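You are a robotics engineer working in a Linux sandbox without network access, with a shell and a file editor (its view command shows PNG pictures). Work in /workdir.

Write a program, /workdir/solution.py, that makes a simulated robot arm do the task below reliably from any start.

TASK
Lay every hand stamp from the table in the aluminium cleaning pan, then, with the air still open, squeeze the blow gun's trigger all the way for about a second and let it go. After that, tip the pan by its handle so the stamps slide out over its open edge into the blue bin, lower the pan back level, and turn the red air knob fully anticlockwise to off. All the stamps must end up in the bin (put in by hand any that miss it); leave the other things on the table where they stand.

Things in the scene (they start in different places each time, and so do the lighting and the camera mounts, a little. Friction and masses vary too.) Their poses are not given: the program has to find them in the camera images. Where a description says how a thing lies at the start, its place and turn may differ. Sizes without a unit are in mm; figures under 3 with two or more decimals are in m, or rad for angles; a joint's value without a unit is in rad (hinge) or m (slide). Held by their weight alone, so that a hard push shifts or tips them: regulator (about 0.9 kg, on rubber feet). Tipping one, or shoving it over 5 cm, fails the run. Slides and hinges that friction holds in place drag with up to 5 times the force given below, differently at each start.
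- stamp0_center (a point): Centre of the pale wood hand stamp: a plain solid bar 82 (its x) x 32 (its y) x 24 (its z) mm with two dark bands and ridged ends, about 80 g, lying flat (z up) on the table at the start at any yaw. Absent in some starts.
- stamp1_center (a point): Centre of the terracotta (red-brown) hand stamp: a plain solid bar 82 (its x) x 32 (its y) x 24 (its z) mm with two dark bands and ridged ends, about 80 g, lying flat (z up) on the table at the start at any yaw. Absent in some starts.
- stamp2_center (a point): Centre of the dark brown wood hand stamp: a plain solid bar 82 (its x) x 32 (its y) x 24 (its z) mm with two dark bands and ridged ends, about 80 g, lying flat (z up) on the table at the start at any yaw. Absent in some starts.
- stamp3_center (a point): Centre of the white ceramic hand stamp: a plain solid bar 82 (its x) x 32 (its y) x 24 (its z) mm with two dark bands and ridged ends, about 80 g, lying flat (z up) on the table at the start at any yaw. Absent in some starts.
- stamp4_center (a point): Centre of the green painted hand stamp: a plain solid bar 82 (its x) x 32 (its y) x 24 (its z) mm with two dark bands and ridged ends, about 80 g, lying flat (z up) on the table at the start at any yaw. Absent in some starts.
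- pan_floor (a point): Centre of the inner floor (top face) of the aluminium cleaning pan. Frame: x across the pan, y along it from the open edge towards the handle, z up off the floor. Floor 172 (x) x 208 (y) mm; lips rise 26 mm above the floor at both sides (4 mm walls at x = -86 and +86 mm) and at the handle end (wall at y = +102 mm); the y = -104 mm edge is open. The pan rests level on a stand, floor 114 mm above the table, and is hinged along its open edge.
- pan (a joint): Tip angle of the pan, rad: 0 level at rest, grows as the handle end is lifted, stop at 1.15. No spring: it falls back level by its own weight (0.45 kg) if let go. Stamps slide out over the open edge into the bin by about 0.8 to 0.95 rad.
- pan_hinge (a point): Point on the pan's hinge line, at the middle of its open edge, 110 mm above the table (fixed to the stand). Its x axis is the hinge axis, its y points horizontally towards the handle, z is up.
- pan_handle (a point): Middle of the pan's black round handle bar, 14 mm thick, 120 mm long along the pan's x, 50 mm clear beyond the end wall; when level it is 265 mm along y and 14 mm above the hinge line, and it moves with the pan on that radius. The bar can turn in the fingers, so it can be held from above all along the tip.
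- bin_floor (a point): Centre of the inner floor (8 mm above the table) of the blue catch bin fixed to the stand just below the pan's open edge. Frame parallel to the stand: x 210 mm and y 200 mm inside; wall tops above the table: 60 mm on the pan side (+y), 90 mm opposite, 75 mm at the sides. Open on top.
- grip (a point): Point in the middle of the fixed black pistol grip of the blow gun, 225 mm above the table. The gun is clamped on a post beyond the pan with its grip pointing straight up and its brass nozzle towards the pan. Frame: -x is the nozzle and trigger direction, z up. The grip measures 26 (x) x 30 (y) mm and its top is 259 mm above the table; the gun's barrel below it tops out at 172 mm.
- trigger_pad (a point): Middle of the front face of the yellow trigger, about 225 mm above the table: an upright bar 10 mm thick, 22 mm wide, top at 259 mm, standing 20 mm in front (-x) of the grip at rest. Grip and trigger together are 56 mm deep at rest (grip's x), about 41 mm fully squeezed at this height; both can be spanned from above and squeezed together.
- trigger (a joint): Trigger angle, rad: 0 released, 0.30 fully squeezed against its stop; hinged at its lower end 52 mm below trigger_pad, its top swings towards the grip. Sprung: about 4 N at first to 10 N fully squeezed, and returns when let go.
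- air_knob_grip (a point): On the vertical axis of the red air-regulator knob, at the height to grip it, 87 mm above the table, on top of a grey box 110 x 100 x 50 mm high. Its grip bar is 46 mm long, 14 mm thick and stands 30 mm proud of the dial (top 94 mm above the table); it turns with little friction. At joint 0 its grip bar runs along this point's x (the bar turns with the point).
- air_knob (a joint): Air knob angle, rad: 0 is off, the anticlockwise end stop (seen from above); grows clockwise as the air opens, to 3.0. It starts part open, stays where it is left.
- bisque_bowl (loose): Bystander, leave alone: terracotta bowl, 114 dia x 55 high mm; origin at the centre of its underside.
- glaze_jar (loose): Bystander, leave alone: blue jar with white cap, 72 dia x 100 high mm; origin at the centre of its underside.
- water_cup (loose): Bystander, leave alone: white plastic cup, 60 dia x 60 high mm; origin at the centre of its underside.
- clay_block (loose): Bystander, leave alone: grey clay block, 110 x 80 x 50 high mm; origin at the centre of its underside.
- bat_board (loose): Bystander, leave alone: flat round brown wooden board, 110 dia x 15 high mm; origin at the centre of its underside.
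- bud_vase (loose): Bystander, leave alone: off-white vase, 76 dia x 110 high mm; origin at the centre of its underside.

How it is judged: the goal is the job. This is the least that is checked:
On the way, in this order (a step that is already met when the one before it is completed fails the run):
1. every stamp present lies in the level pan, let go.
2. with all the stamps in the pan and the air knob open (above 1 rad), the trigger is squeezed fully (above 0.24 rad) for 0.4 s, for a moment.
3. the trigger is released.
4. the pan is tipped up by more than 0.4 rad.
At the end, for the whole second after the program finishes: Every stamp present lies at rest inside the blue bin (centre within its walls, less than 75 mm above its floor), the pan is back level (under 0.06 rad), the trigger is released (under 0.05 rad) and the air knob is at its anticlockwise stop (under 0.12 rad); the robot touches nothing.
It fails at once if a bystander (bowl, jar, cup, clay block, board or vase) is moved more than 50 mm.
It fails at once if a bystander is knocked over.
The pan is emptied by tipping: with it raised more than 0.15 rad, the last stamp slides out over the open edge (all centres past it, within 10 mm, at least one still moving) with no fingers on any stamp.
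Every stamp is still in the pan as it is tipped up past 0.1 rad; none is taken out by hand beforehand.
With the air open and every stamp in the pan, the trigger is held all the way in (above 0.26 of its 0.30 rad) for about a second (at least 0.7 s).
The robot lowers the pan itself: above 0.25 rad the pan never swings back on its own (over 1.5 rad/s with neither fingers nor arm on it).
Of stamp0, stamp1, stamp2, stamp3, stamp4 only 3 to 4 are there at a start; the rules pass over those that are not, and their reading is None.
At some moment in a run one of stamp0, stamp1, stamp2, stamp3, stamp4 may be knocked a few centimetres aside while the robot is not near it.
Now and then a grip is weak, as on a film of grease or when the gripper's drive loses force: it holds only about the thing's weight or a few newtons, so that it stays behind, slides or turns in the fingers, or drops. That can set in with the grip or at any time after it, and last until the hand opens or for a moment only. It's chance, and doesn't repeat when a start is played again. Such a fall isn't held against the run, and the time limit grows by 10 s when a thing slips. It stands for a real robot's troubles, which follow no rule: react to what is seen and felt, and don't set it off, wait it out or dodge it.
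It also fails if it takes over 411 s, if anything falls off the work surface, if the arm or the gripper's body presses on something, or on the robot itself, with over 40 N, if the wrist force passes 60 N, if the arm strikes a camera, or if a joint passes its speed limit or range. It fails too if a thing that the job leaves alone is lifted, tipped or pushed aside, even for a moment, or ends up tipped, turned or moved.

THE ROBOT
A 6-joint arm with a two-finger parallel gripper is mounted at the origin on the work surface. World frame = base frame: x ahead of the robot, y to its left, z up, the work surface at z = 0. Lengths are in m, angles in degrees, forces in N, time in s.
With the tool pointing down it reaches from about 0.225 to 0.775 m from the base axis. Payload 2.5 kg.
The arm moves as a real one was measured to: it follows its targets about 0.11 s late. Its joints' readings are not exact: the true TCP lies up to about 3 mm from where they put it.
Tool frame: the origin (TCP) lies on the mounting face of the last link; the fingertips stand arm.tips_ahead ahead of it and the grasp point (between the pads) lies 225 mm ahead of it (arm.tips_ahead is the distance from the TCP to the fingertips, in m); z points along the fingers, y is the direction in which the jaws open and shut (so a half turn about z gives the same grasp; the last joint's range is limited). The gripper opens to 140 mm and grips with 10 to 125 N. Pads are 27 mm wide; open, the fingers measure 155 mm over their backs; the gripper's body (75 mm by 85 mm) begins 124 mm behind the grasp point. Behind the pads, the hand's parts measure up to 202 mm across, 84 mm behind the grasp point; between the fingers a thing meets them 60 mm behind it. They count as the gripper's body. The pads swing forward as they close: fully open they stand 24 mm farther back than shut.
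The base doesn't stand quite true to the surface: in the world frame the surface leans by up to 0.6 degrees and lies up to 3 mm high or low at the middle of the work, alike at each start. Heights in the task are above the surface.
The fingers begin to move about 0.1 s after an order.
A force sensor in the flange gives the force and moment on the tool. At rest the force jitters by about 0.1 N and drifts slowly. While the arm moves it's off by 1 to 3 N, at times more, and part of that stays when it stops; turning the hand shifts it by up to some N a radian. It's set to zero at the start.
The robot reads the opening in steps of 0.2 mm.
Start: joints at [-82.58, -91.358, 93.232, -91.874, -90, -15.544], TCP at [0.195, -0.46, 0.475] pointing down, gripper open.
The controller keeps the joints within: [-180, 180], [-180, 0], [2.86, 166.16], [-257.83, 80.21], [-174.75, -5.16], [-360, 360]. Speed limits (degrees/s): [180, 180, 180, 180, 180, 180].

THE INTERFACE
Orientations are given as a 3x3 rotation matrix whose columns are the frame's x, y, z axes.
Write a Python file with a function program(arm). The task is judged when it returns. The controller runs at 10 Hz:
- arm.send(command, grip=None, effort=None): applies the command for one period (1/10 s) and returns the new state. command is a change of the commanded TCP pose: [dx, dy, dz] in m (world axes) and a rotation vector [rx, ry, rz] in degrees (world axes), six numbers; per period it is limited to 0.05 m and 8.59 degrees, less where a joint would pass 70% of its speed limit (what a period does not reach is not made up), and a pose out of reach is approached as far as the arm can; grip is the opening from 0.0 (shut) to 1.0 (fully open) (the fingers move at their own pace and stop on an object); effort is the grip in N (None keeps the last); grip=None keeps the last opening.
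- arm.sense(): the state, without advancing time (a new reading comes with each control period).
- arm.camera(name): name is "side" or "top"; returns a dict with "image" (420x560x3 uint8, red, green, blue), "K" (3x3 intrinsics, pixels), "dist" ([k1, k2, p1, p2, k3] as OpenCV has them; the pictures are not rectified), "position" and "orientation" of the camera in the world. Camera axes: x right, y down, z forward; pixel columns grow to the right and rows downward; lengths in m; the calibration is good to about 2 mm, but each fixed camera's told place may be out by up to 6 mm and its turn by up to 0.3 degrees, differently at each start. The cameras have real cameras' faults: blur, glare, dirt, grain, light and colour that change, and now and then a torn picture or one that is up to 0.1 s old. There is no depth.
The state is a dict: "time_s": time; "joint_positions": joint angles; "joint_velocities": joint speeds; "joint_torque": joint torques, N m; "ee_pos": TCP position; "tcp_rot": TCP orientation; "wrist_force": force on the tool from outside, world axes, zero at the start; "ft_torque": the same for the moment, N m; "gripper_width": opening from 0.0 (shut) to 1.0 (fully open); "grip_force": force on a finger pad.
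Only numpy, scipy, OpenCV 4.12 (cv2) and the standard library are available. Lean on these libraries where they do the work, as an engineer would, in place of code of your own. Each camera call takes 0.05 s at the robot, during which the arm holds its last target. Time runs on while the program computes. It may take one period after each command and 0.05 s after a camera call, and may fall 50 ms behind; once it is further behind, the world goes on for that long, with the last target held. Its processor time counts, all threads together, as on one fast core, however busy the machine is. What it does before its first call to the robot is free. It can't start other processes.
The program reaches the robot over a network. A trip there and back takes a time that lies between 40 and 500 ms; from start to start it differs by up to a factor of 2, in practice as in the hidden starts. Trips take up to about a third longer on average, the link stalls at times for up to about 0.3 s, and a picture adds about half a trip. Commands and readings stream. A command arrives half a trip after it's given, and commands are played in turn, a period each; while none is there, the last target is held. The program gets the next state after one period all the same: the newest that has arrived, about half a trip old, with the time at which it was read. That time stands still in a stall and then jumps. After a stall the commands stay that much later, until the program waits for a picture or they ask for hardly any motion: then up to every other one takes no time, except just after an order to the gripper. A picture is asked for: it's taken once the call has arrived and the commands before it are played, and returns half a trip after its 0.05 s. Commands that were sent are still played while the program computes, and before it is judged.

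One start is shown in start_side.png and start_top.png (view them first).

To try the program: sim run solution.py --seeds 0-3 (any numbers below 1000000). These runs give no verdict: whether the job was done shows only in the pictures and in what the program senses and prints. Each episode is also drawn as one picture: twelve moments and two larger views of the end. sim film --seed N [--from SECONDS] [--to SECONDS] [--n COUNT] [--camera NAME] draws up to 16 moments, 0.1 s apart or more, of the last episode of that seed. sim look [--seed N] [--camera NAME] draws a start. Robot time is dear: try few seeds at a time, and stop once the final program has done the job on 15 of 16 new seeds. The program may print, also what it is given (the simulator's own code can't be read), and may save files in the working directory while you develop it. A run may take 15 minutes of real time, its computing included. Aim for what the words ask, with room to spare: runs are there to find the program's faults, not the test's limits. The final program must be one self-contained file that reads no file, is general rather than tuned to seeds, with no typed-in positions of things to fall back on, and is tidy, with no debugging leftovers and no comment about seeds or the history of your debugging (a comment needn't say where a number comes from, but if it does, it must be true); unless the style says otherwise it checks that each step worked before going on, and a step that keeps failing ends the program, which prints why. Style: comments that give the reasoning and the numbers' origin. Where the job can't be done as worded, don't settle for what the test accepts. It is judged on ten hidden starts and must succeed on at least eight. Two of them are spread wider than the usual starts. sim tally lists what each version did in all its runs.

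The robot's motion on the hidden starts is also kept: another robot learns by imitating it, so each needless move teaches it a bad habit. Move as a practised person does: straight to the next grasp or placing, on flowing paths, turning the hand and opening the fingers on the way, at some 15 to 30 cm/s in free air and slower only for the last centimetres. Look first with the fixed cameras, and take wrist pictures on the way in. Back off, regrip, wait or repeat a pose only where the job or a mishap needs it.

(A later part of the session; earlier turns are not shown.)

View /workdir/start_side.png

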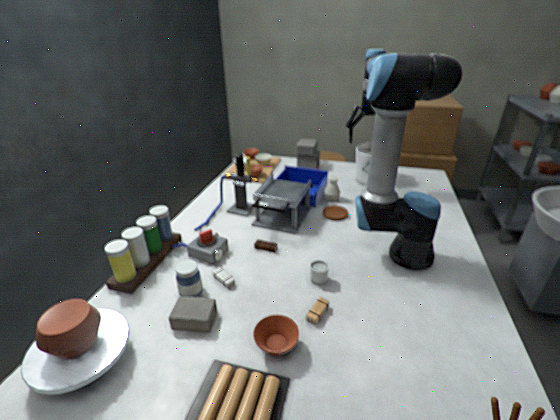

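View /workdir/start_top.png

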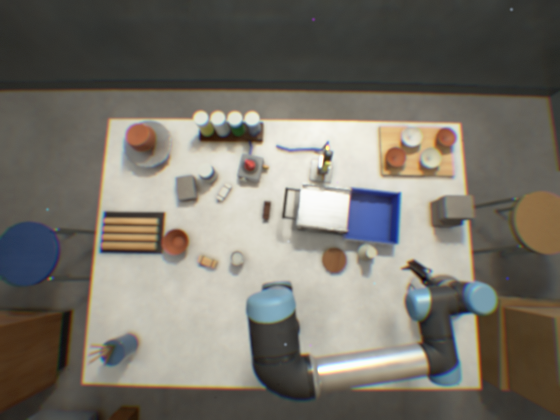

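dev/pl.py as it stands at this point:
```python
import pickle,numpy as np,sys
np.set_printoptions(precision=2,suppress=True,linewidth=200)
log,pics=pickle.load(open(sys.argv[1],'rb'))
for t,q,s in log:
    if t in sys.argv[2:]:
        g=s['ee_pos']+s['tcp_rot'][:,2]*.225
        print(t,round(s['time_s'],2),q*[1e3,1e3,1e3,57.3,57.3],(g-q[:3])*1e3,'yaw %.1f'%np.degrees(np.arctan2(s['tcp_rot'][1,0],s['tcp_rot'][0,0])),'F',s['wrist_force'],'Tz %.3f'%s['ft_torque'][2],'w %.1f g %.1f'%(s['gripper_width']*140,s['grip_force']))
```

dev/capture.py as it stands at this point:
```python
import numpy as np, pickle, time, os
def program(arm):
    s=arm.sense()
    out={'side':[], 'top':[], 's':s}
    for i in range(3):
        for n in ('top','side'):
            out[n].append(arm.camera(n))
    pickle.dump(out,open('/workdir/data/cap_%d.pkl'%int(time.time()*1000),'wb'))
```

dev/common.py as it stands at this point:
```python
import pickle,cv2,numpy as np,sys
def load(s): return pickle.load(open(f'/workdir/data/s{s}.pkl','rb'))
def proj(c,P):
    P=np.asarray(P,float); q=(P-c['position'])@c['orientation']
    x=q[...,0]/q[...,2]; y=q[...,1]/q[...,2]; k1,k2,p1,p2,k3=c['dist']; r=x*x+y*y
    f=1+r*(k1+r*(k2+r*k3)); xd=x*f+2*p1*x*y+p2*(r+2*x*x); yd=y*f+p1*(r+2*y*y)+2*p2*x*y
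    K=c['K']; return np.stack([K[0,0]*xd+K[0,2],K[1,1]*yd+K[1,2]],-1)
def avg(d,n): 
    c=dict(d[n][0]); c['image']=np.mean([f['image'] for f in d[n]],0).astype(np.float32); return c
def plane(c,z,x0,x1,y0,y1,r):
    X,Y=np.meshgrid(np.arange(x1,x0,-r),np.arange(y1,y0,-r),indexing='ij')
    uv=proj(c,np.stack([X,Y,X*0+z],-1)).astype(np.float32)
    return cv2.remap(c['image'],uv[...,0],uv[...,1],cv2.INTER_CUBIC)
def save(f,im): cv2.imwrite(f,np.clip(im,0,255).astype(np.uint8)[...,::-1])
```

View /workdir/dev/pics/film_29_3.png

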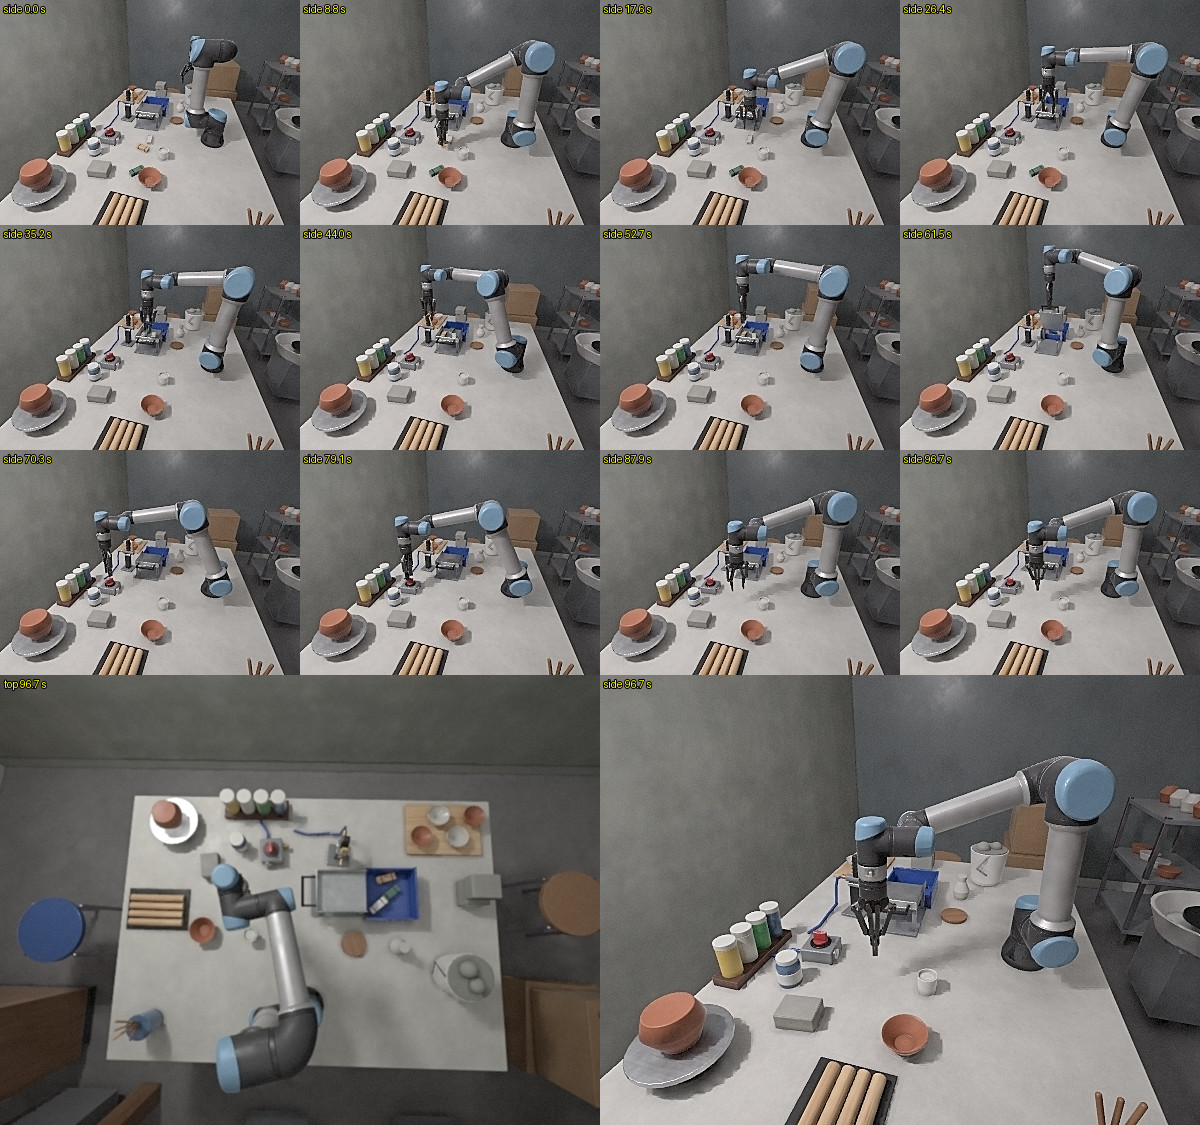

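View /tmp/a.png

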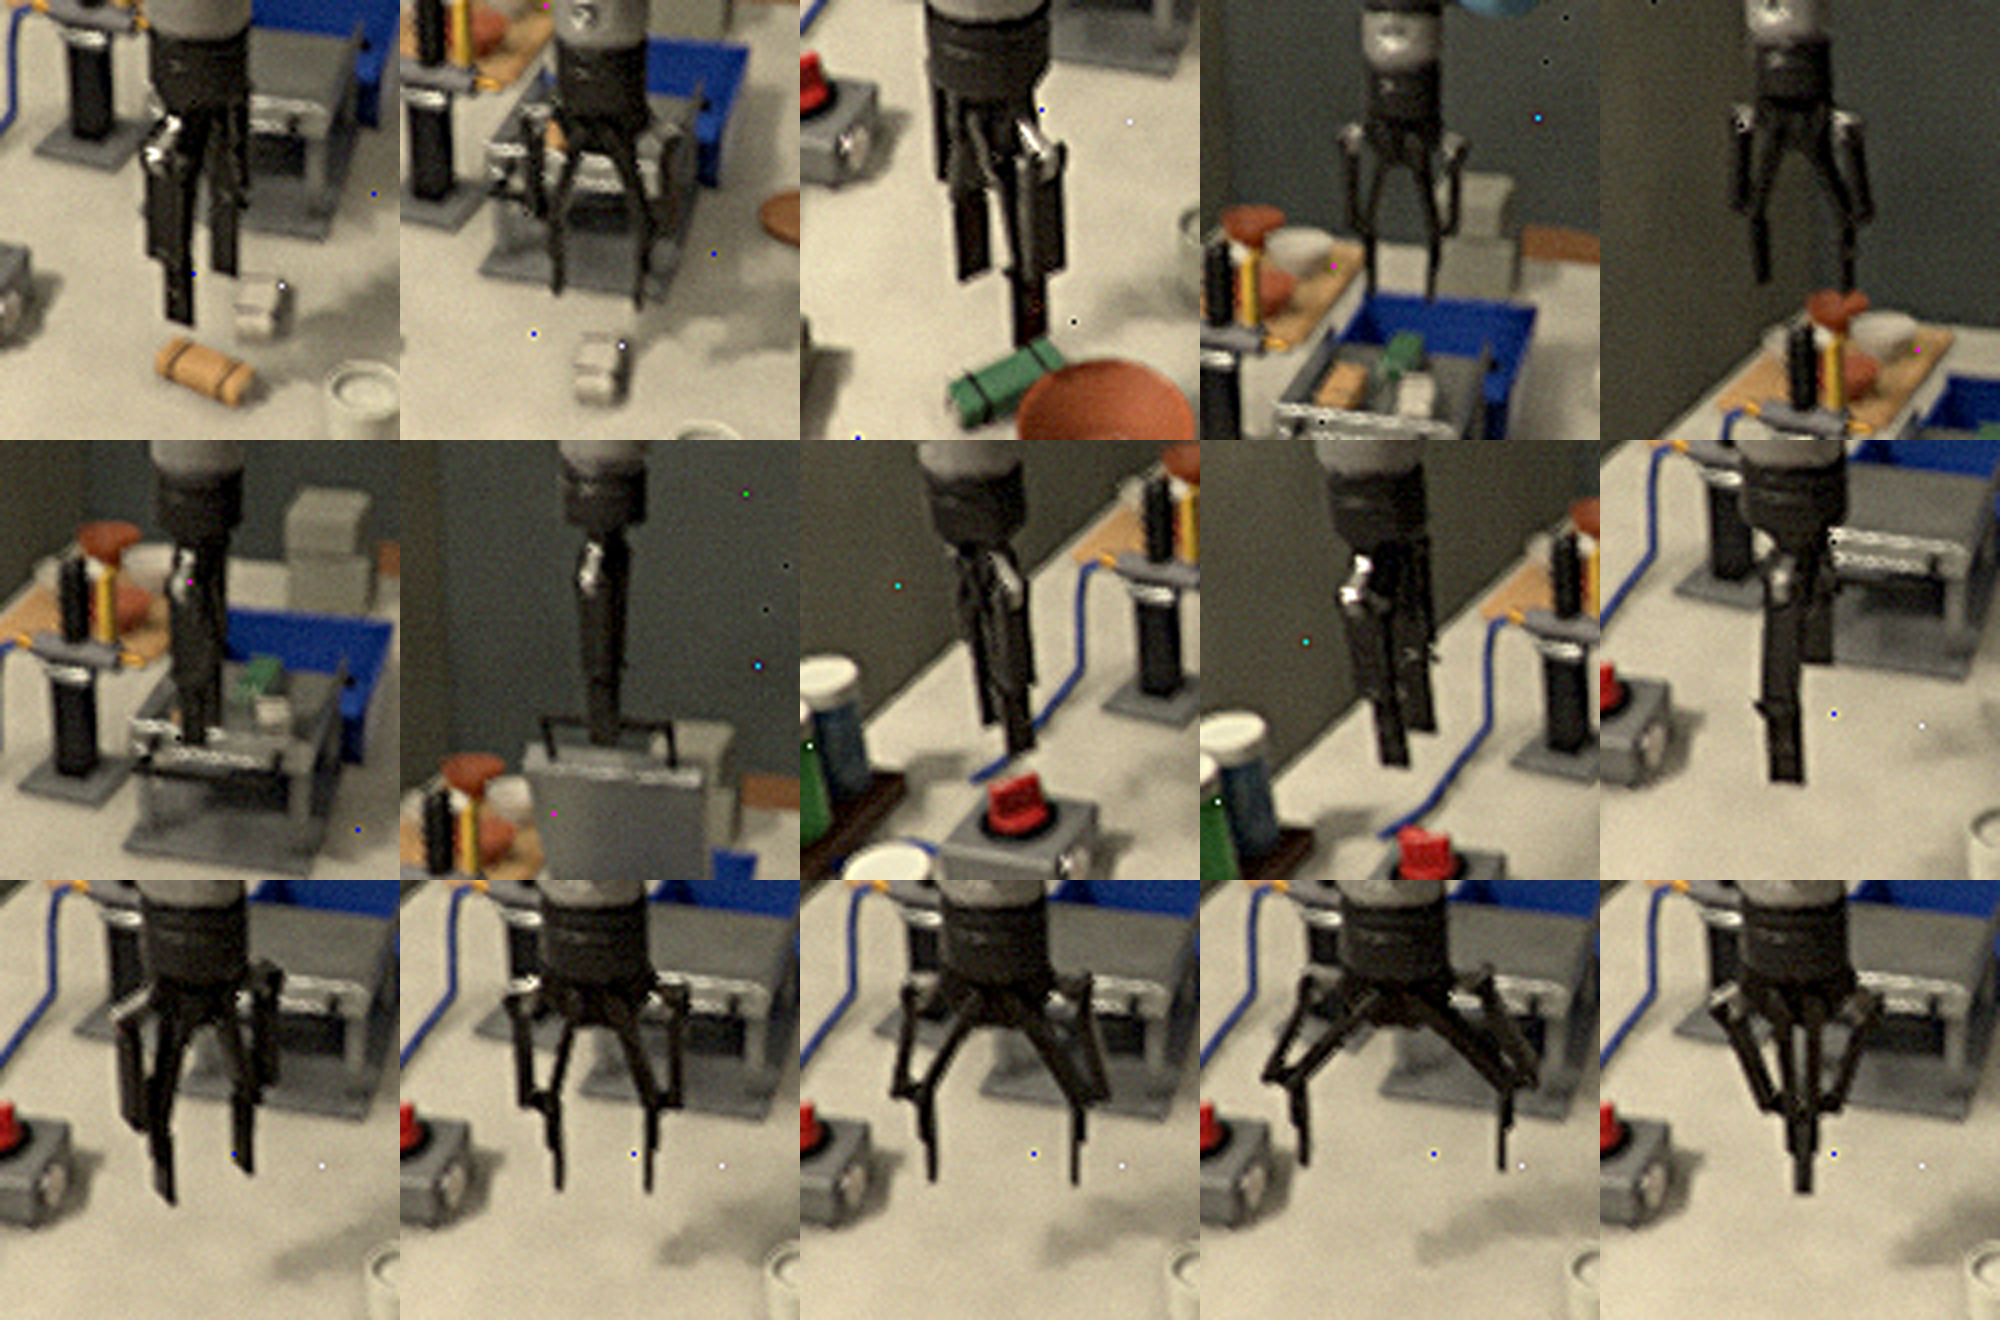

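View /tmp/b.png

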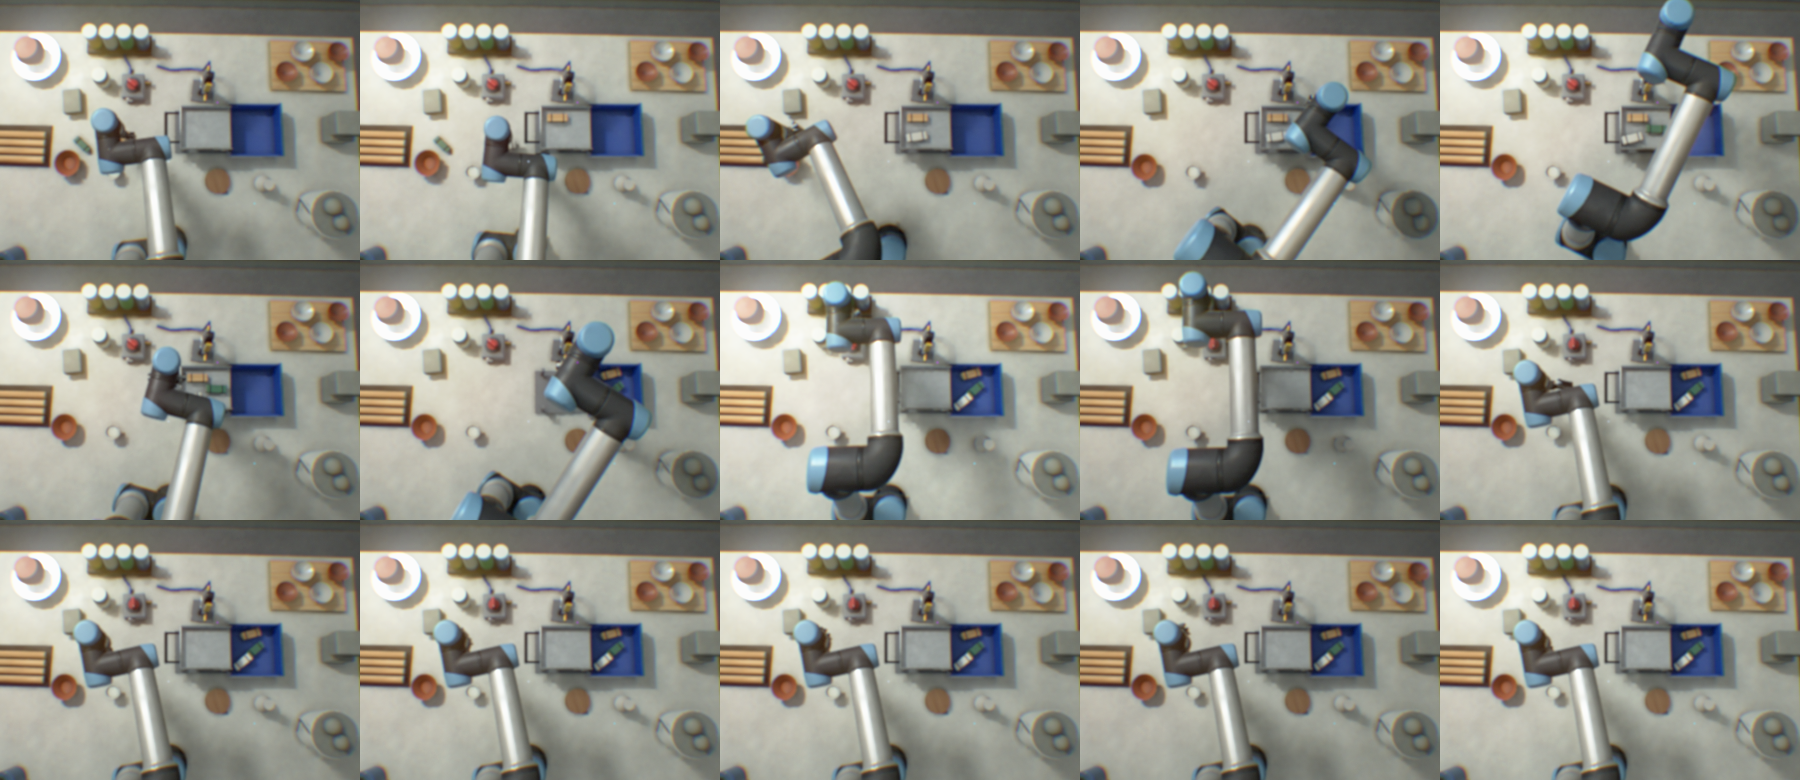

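```bash
cd /workdir/dev; python3 pl.py ../data/e2.pkl move put0 put1 put2 grip1 grip2| awk '$2>8 && $2<38' | awk 'NR%4==0' | cut -c1-150 | grep -v "g 0.0"
```

```text
move 8.47 [434.   205.    70.43 -12.61   0.  ] [ -0.16  -0.03 -40.54] yaw -12.6 F [-1.56 -0.08 -2.  ] Tz -0.014 w 31.3 g 19.3
move 8.88 [434.   205.   160.39 -12.61   0.  ] [  0.08   0.01 -80.05] yaw -12.6 F [-2.11 -0.75 -2.  ] Tz -0.011 w 31.3 g 19.3
move 9.27 [434.   205.   220.49 -12.61   0.  ] [  0.33   0.05 -52.36] yaw -12.6 F [-2.24  0.45 -1.73] Tz -0.012 w 31.3 g 19.4
move 9.68 [435.47 199.54 223.31 -10.74   0.  ] [-1.33  5.46 -2.05] yaw -12.6 F [-1.47 -0.42 -0.98] Tz 0.011 w 31.3 g 19.4
move 10.07 [441.79 176.04 223.29  -2.7    0.  ] [-5.8  21.39 -0.05] yaw -10.0 F [-0.89  1.33 -1.89] Tz -0.015 w 30.7 g 24.5
move 10.47 [452.33 136.9  223.25  10.69   0.  ] [-9.44 35.05 -0.03] yaw -1.3 F [-2.1   0.04 -2.21] Tz -0.003 w 30.5 g 27.8
move 10.87 [465.73  87.11 223.21  27.73   0.  ] [-12.14  45.22  -0.02] yaw 12.3 F [-2.27 -0.19 -2.23] Tz 0.008 w 30.5 g 27.8
move 11.28 [480.28  33.01 223.15  46.24   0.  ] [-12.81  47.83  -0.01] yaw 29.9 F [-2.48  0.26 -2.23] Tz 0.008 w 30.5 g 27.9
move 11.68 [494.14 -18.49 223.1   63.86   0.  ] [-12.12  45.29  -0.04] yaw 48.4 F [-2.8  -1.43 -1.17] Tz 0.013 w 30.5 g 27.9
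move 12.07 [505.54 -60.83 223.06  78.34   0.  ] [-10.17  37.95  -0.03] yaw 65.4 F [-2.77 -1.83 -2.09] Tz -0.008 w 30.5 g 27.9
move 12.47 [513.01 -88.6  223.04  87.84   0.  ] [-6.43 23.93 -0.06] yaw 79.6 F [-3.32 -2.22 -1.61] Tz 0.015 w 30.5 g 27.9
move 12.87 [515.61 -98.27 223.03  91.15   0.  ] [-2.24  8.19 -0.09] yaw 88.3 F [-2.76 -1.8  -1.63] Tz 0.026 w 30.5 g 27.9
put0 13.28 [515.61 -98.27 164.53  91.15   0.  ] [ 0.05  0.02 55.42] yaw 91.1 F [-3.17 -3.19 -0.09] Tz 0.026 w 30.5 g 27.9
put0 13.68 [515.61 -98.27 145.03  91.15   0.  ] [-0.04  0.02 13.18] yaw 91.1 F [-2.95 -2.46 -2.77] Tz 0.023 w 30.5 g 27.9
put0 14.07 [515.61 -98.27 145.03  91.15   0.  ] [ 0.25 -0.09  0.56] yaw 91.1 F [-4.25 -0.38  6.7 ] Tz -0.021 w 30.5 g 28.6
grip1 19.67 [413.   108.    27.89  88.24   0.  ] [ 0.18 -0.01  0.22] yaw 88.2 F [-3.86 -2.04  4.65] Tz 0.007 w 33.2 g 18.7
move 20.07 [413.   108.    30.72  88.24   0.  ] [ 0.18 -0.01 -2.6 ] yaw 88.2 F [-4.02 -1.91  4.83] Tz 0.004 w 33.2 g 18.7
move 20.47 [413.   108.    90.81  88.24   0.  ] [ -0.26   0.   -53.59] yaw 88.2 F [-2.58 -2.49 -2.53] Tz 0.027 w 33.2 g 18.4
move 20.87 [413.   108.   180.77  88.24   0.  ] [  0.26  -0.01 -73.55] yaw 88.2 F [-1.78 -1.24 -1.07] Tz -0.011 w 33.2 g 18.4
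move 21.27 [413.   108.   222.89  88.24   0.  ] [  0.31  -0.01 -29.99] yaw 88.2 F [-2.38 -0.89 -2.09] Tz 0.028 w 33.2 g 18.4
move 21.67 [418.01  68.88 222.81  88.79   0.  ] [-4.69 36.7  -0.16] yaw 88.3 F [-2.66 -0.5  -1.36] Tz 0.010 w 33.2 g 18.4
move 22.07 [429.28 -19.01 222.64  90.02   0.  ] [-9.23 73.4   0.09] yaw 89.0 F [-2.03 -0.39 -2.9 ] Tz -0.003 w 33.2 g 18.4
move 22.47 [438.31 -89.5  222.5   91.01   0.  ] [-6.81 55.02  0.05] yaw 90.2 F [-3.35 -2.18 -0.02] Tz 0.019 w 33.2 g 18.4
put1 22.86 [439.63 -99.79 202.98  91.15   0.  ] [-0.84  6.44 19.39] yaw 91.0 F [-1.61 -2.74 -2.15] Tz 0.020 w 33.2 g 18.4
put1 23.27 [439.63 -99.79 144.48  91.15   0.  ] [ 0.26 -0.15 45.65] yaw 91.1 F [-2.6  -1.9  -1.26] Tz 0.022 w 33.2 g 18.4
put1 23.66 [439.63 -99.79 144.48  91.15   0.  ] [-0.17  0.09  0.34] yaw 91.1 F [-1.9  -1.83 -1.23] Tz 0.013 w 33.2 g 18.4
grip2 30.83 [410.   395.    28.7   49.62   0.  ] [0.07 0.01 0.15] yaw 49.6 F [ 0.27 -0.72  3.64] Tz -0.002 w 31.1 g 20.1
grip2 31.23 [410.   395.    28.7   49.62   0.  ] [0.12 0.05 0.19] yaw 49.6 F [-2.84 -1.23  2.58] Tz -0.004 w 31.1 g 20.4
move 31.64 [410.   395.    53.22  49.62   0.  ] [  0.03   0.01 -24.27] yaw 49.6 F [-2.41 -1.06 -0.95] Tz 0.021 w 31.1 g 20.1
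move 32.04 [410.   395.   137.95  49.62   0.  ] [ -0.05  -0.03 -73.31] yaw 49.6 F [-3.57 -2.12 -2.15] Tz 0.013 w 31.1 g 20.1
move 32.44 [410.   395.   212.53  49.62   0.  ] [  0.26   0.17 -60.29] yaw 49.6 F [-3.23 -1.   -0.46] Tz 0.014 w 31.1 g 20.1
move 32.84 [410.5  390.76 223.69  49.92   0.  ] [-0.34  4.34 -6.4 ] yaw 49.6 F [-2.88 -0.42 -0.32] Tz 0.001 w 31.1 g 20.1
move 33.24 [414.42 357.54 223.62  52.26   0.  ] [-3.55 29.58 -0.07] yaw 50.2 F [-2.47  0.05 -0.55] Tz 0.001 w 31.1 g 20.1
move 33.64 [421.8  294.9  223.49  56.67   0.  ] [-6.33 54.03  0.06] yaw 52.9 F [-2.59  1.22 -0.67] Tz 0.003 w 31.1 g 20.1
move 34.04 [431.81 209.99 223.32  62.64   0.  ] [-8.36 72.28  0.14] yaw 57.6 F [-1.88 -2.18 -0.14] Tz 0.013 w 31.1 g 20.1
move 34.44 [443.29 112.52 223.12  69.51   0.  ] [-9.43 82.31  0.17] yaw 63.7 F [-3.4  -1.72 -0.49] Tz 0.015 w 31.1 g 20.1
move 34.84 [454.95  13.61 222.92  76.47   0.  ] [-9.42 82.98  0.2 ] yaw 70.6 F [-2.93 -0.94 -1.07] Tz 0.013 w 31.1 g 20.1
move 35.23 [465.45 -75.42 222.73  82.74   0.  ] [-8.67 76.13  0.08] yaw 77.4 F [-2.69 -1.91 -2.4 ] Tz 0.008 w 31.1 g 20.1
move 35.64 [ 473.58 -144.42  222.59   87.59    0.  ] [-6.51 56.84  0.09] yaw 83.6 F [-2.71 -1.11 -0.8 ] Tz 0.017 w 31.1 g 20.1
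move 36.04 [ 478.42 -185.49  222.51   90.48    0.  ] [-3.83 32.97  0.01] yaw 88.1 F [-2.48 -1.88 -0.48] Tz 0.019 w 31.1 g 20.1
put2 36.44 [ 479.54 -195.01  217.26   91.15    0.  ] [-0.78  6.43  5.19] yaw 90.7 F [-2.84 -2.51 -1.05] Tz 0.022 w 31.1 g 20.1
put2 36.84 [ 479.54 -195.01  149.71   91.15    0.  ] [ 0.25 -0.18 57.7 ] yaw 91.1 F [-3.98 -2.47  0.52] Tz 0.018 w 31.1 g 20.1
put2 37.24 [ 479.54 -195.01  144.49   91.15    0.  ] [-0.22  0.15  2.54] yaw 91.1 F [-2.54 -1.04 -2.03] Tz 0.023 w 31.1 g 20.1
```

```bash
cd /workdir; for s in $(seq 24 59); do sim run dev/capture.py --seeds $s >/dev/null; mv data/cap_* data/s$s.pkl; done; cd dev; cat > v4.py <<'E'
from common import *
ims=[]
for s in range(60):
    d=load(s)
    for n in('top','side'):
        I=np.array([cv2.GaussianBlur(f['image'].astype(np.float32),(0,0),1.5) for f in d[n]]); I/=I.mean((1,2,3),keepdims=True); m=np.median(I,0)
        e=np.abs(I-m).mean((2,3)).max(1)
        if e.max()>.04: print(s,n,e.round(3)); ims.append(d[n][e.argmax()]['image'])
ims=(ims+[ims[0]*0]*6)[:6]
save('/tmp/a.png',np.vstack([np.hstack(ims[:3]),np.hstack(ims[3:])]))
E
python3 v4.py
```

View /tmp/a.png

```text
1 side [0.05  0.047 0.046]
2 top [0.034 0.064 0.031]
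4 top [0.09  0.098 0.079]
4 side [0.054 0.055 0.05 ]
6 top [0.079 0.017 0.023]
6 side [0.035 0.029 0.168]
8 top [0.106 0.04  0.099]
9 top [0.015 0.075 0.017]
10 side [0.011 0.036 0.065]
11 side [0.033 0.046 0.238]
12 side [0.049 0.09  0.039]
14 top [0.164 0.328 0.171]
15 side [0.008 0.057 0.009]
17 top [0.045 0.086 0.059]
17 side [0.052 0.024 0.023]
20 top [0.014 0.219 0.026]
22 top [0.161 0.061 0.15 ]
23 side [0.026 0.043 0.027]
24 side [0.114 0.113 0.115]
25 side [0.113 0.105 0.321]
27 top [0.049 0.088 0.053]
27 side [0.075 0.141 0.077]
29 side [0.097 0.195 0.075]
30 top [0.012 0.026 0.087]
32 top [0.019 0.042 0.139]
32 side [0.079 0.021 0.009]
33 top [0.01  0.05  0.012]
33 side [0.091 0.102 0.437]
35 top [0.048 0.022 0.05 ]
37 side [0.023 0.018 0.16 ]
41 top [0.033 0.057 0.031]
41 side [0.02  0.056 0.021]
43 top [0.141 0.021 0.052]
43 side [0.105 0.08  0.044]
45 top [0.055 0.165 0.033]
45 side [0.07  0.05  0.065]
46 top [0.027 0.014 0.166]
50 top [0.051 0.046 0.047]
51 side [0.014 0.044 0.003]
```

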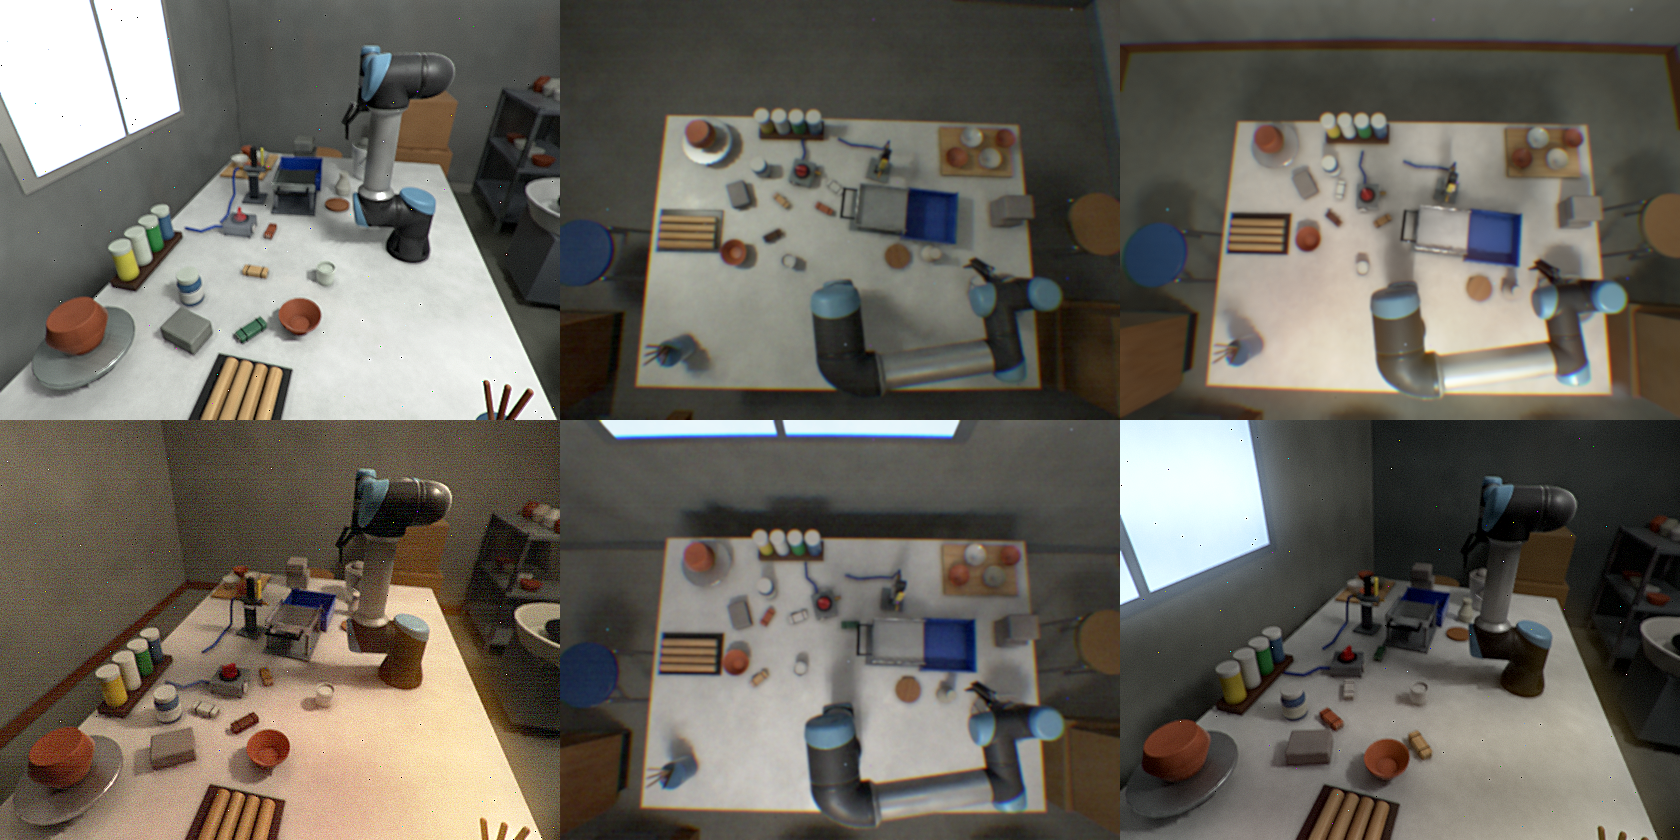

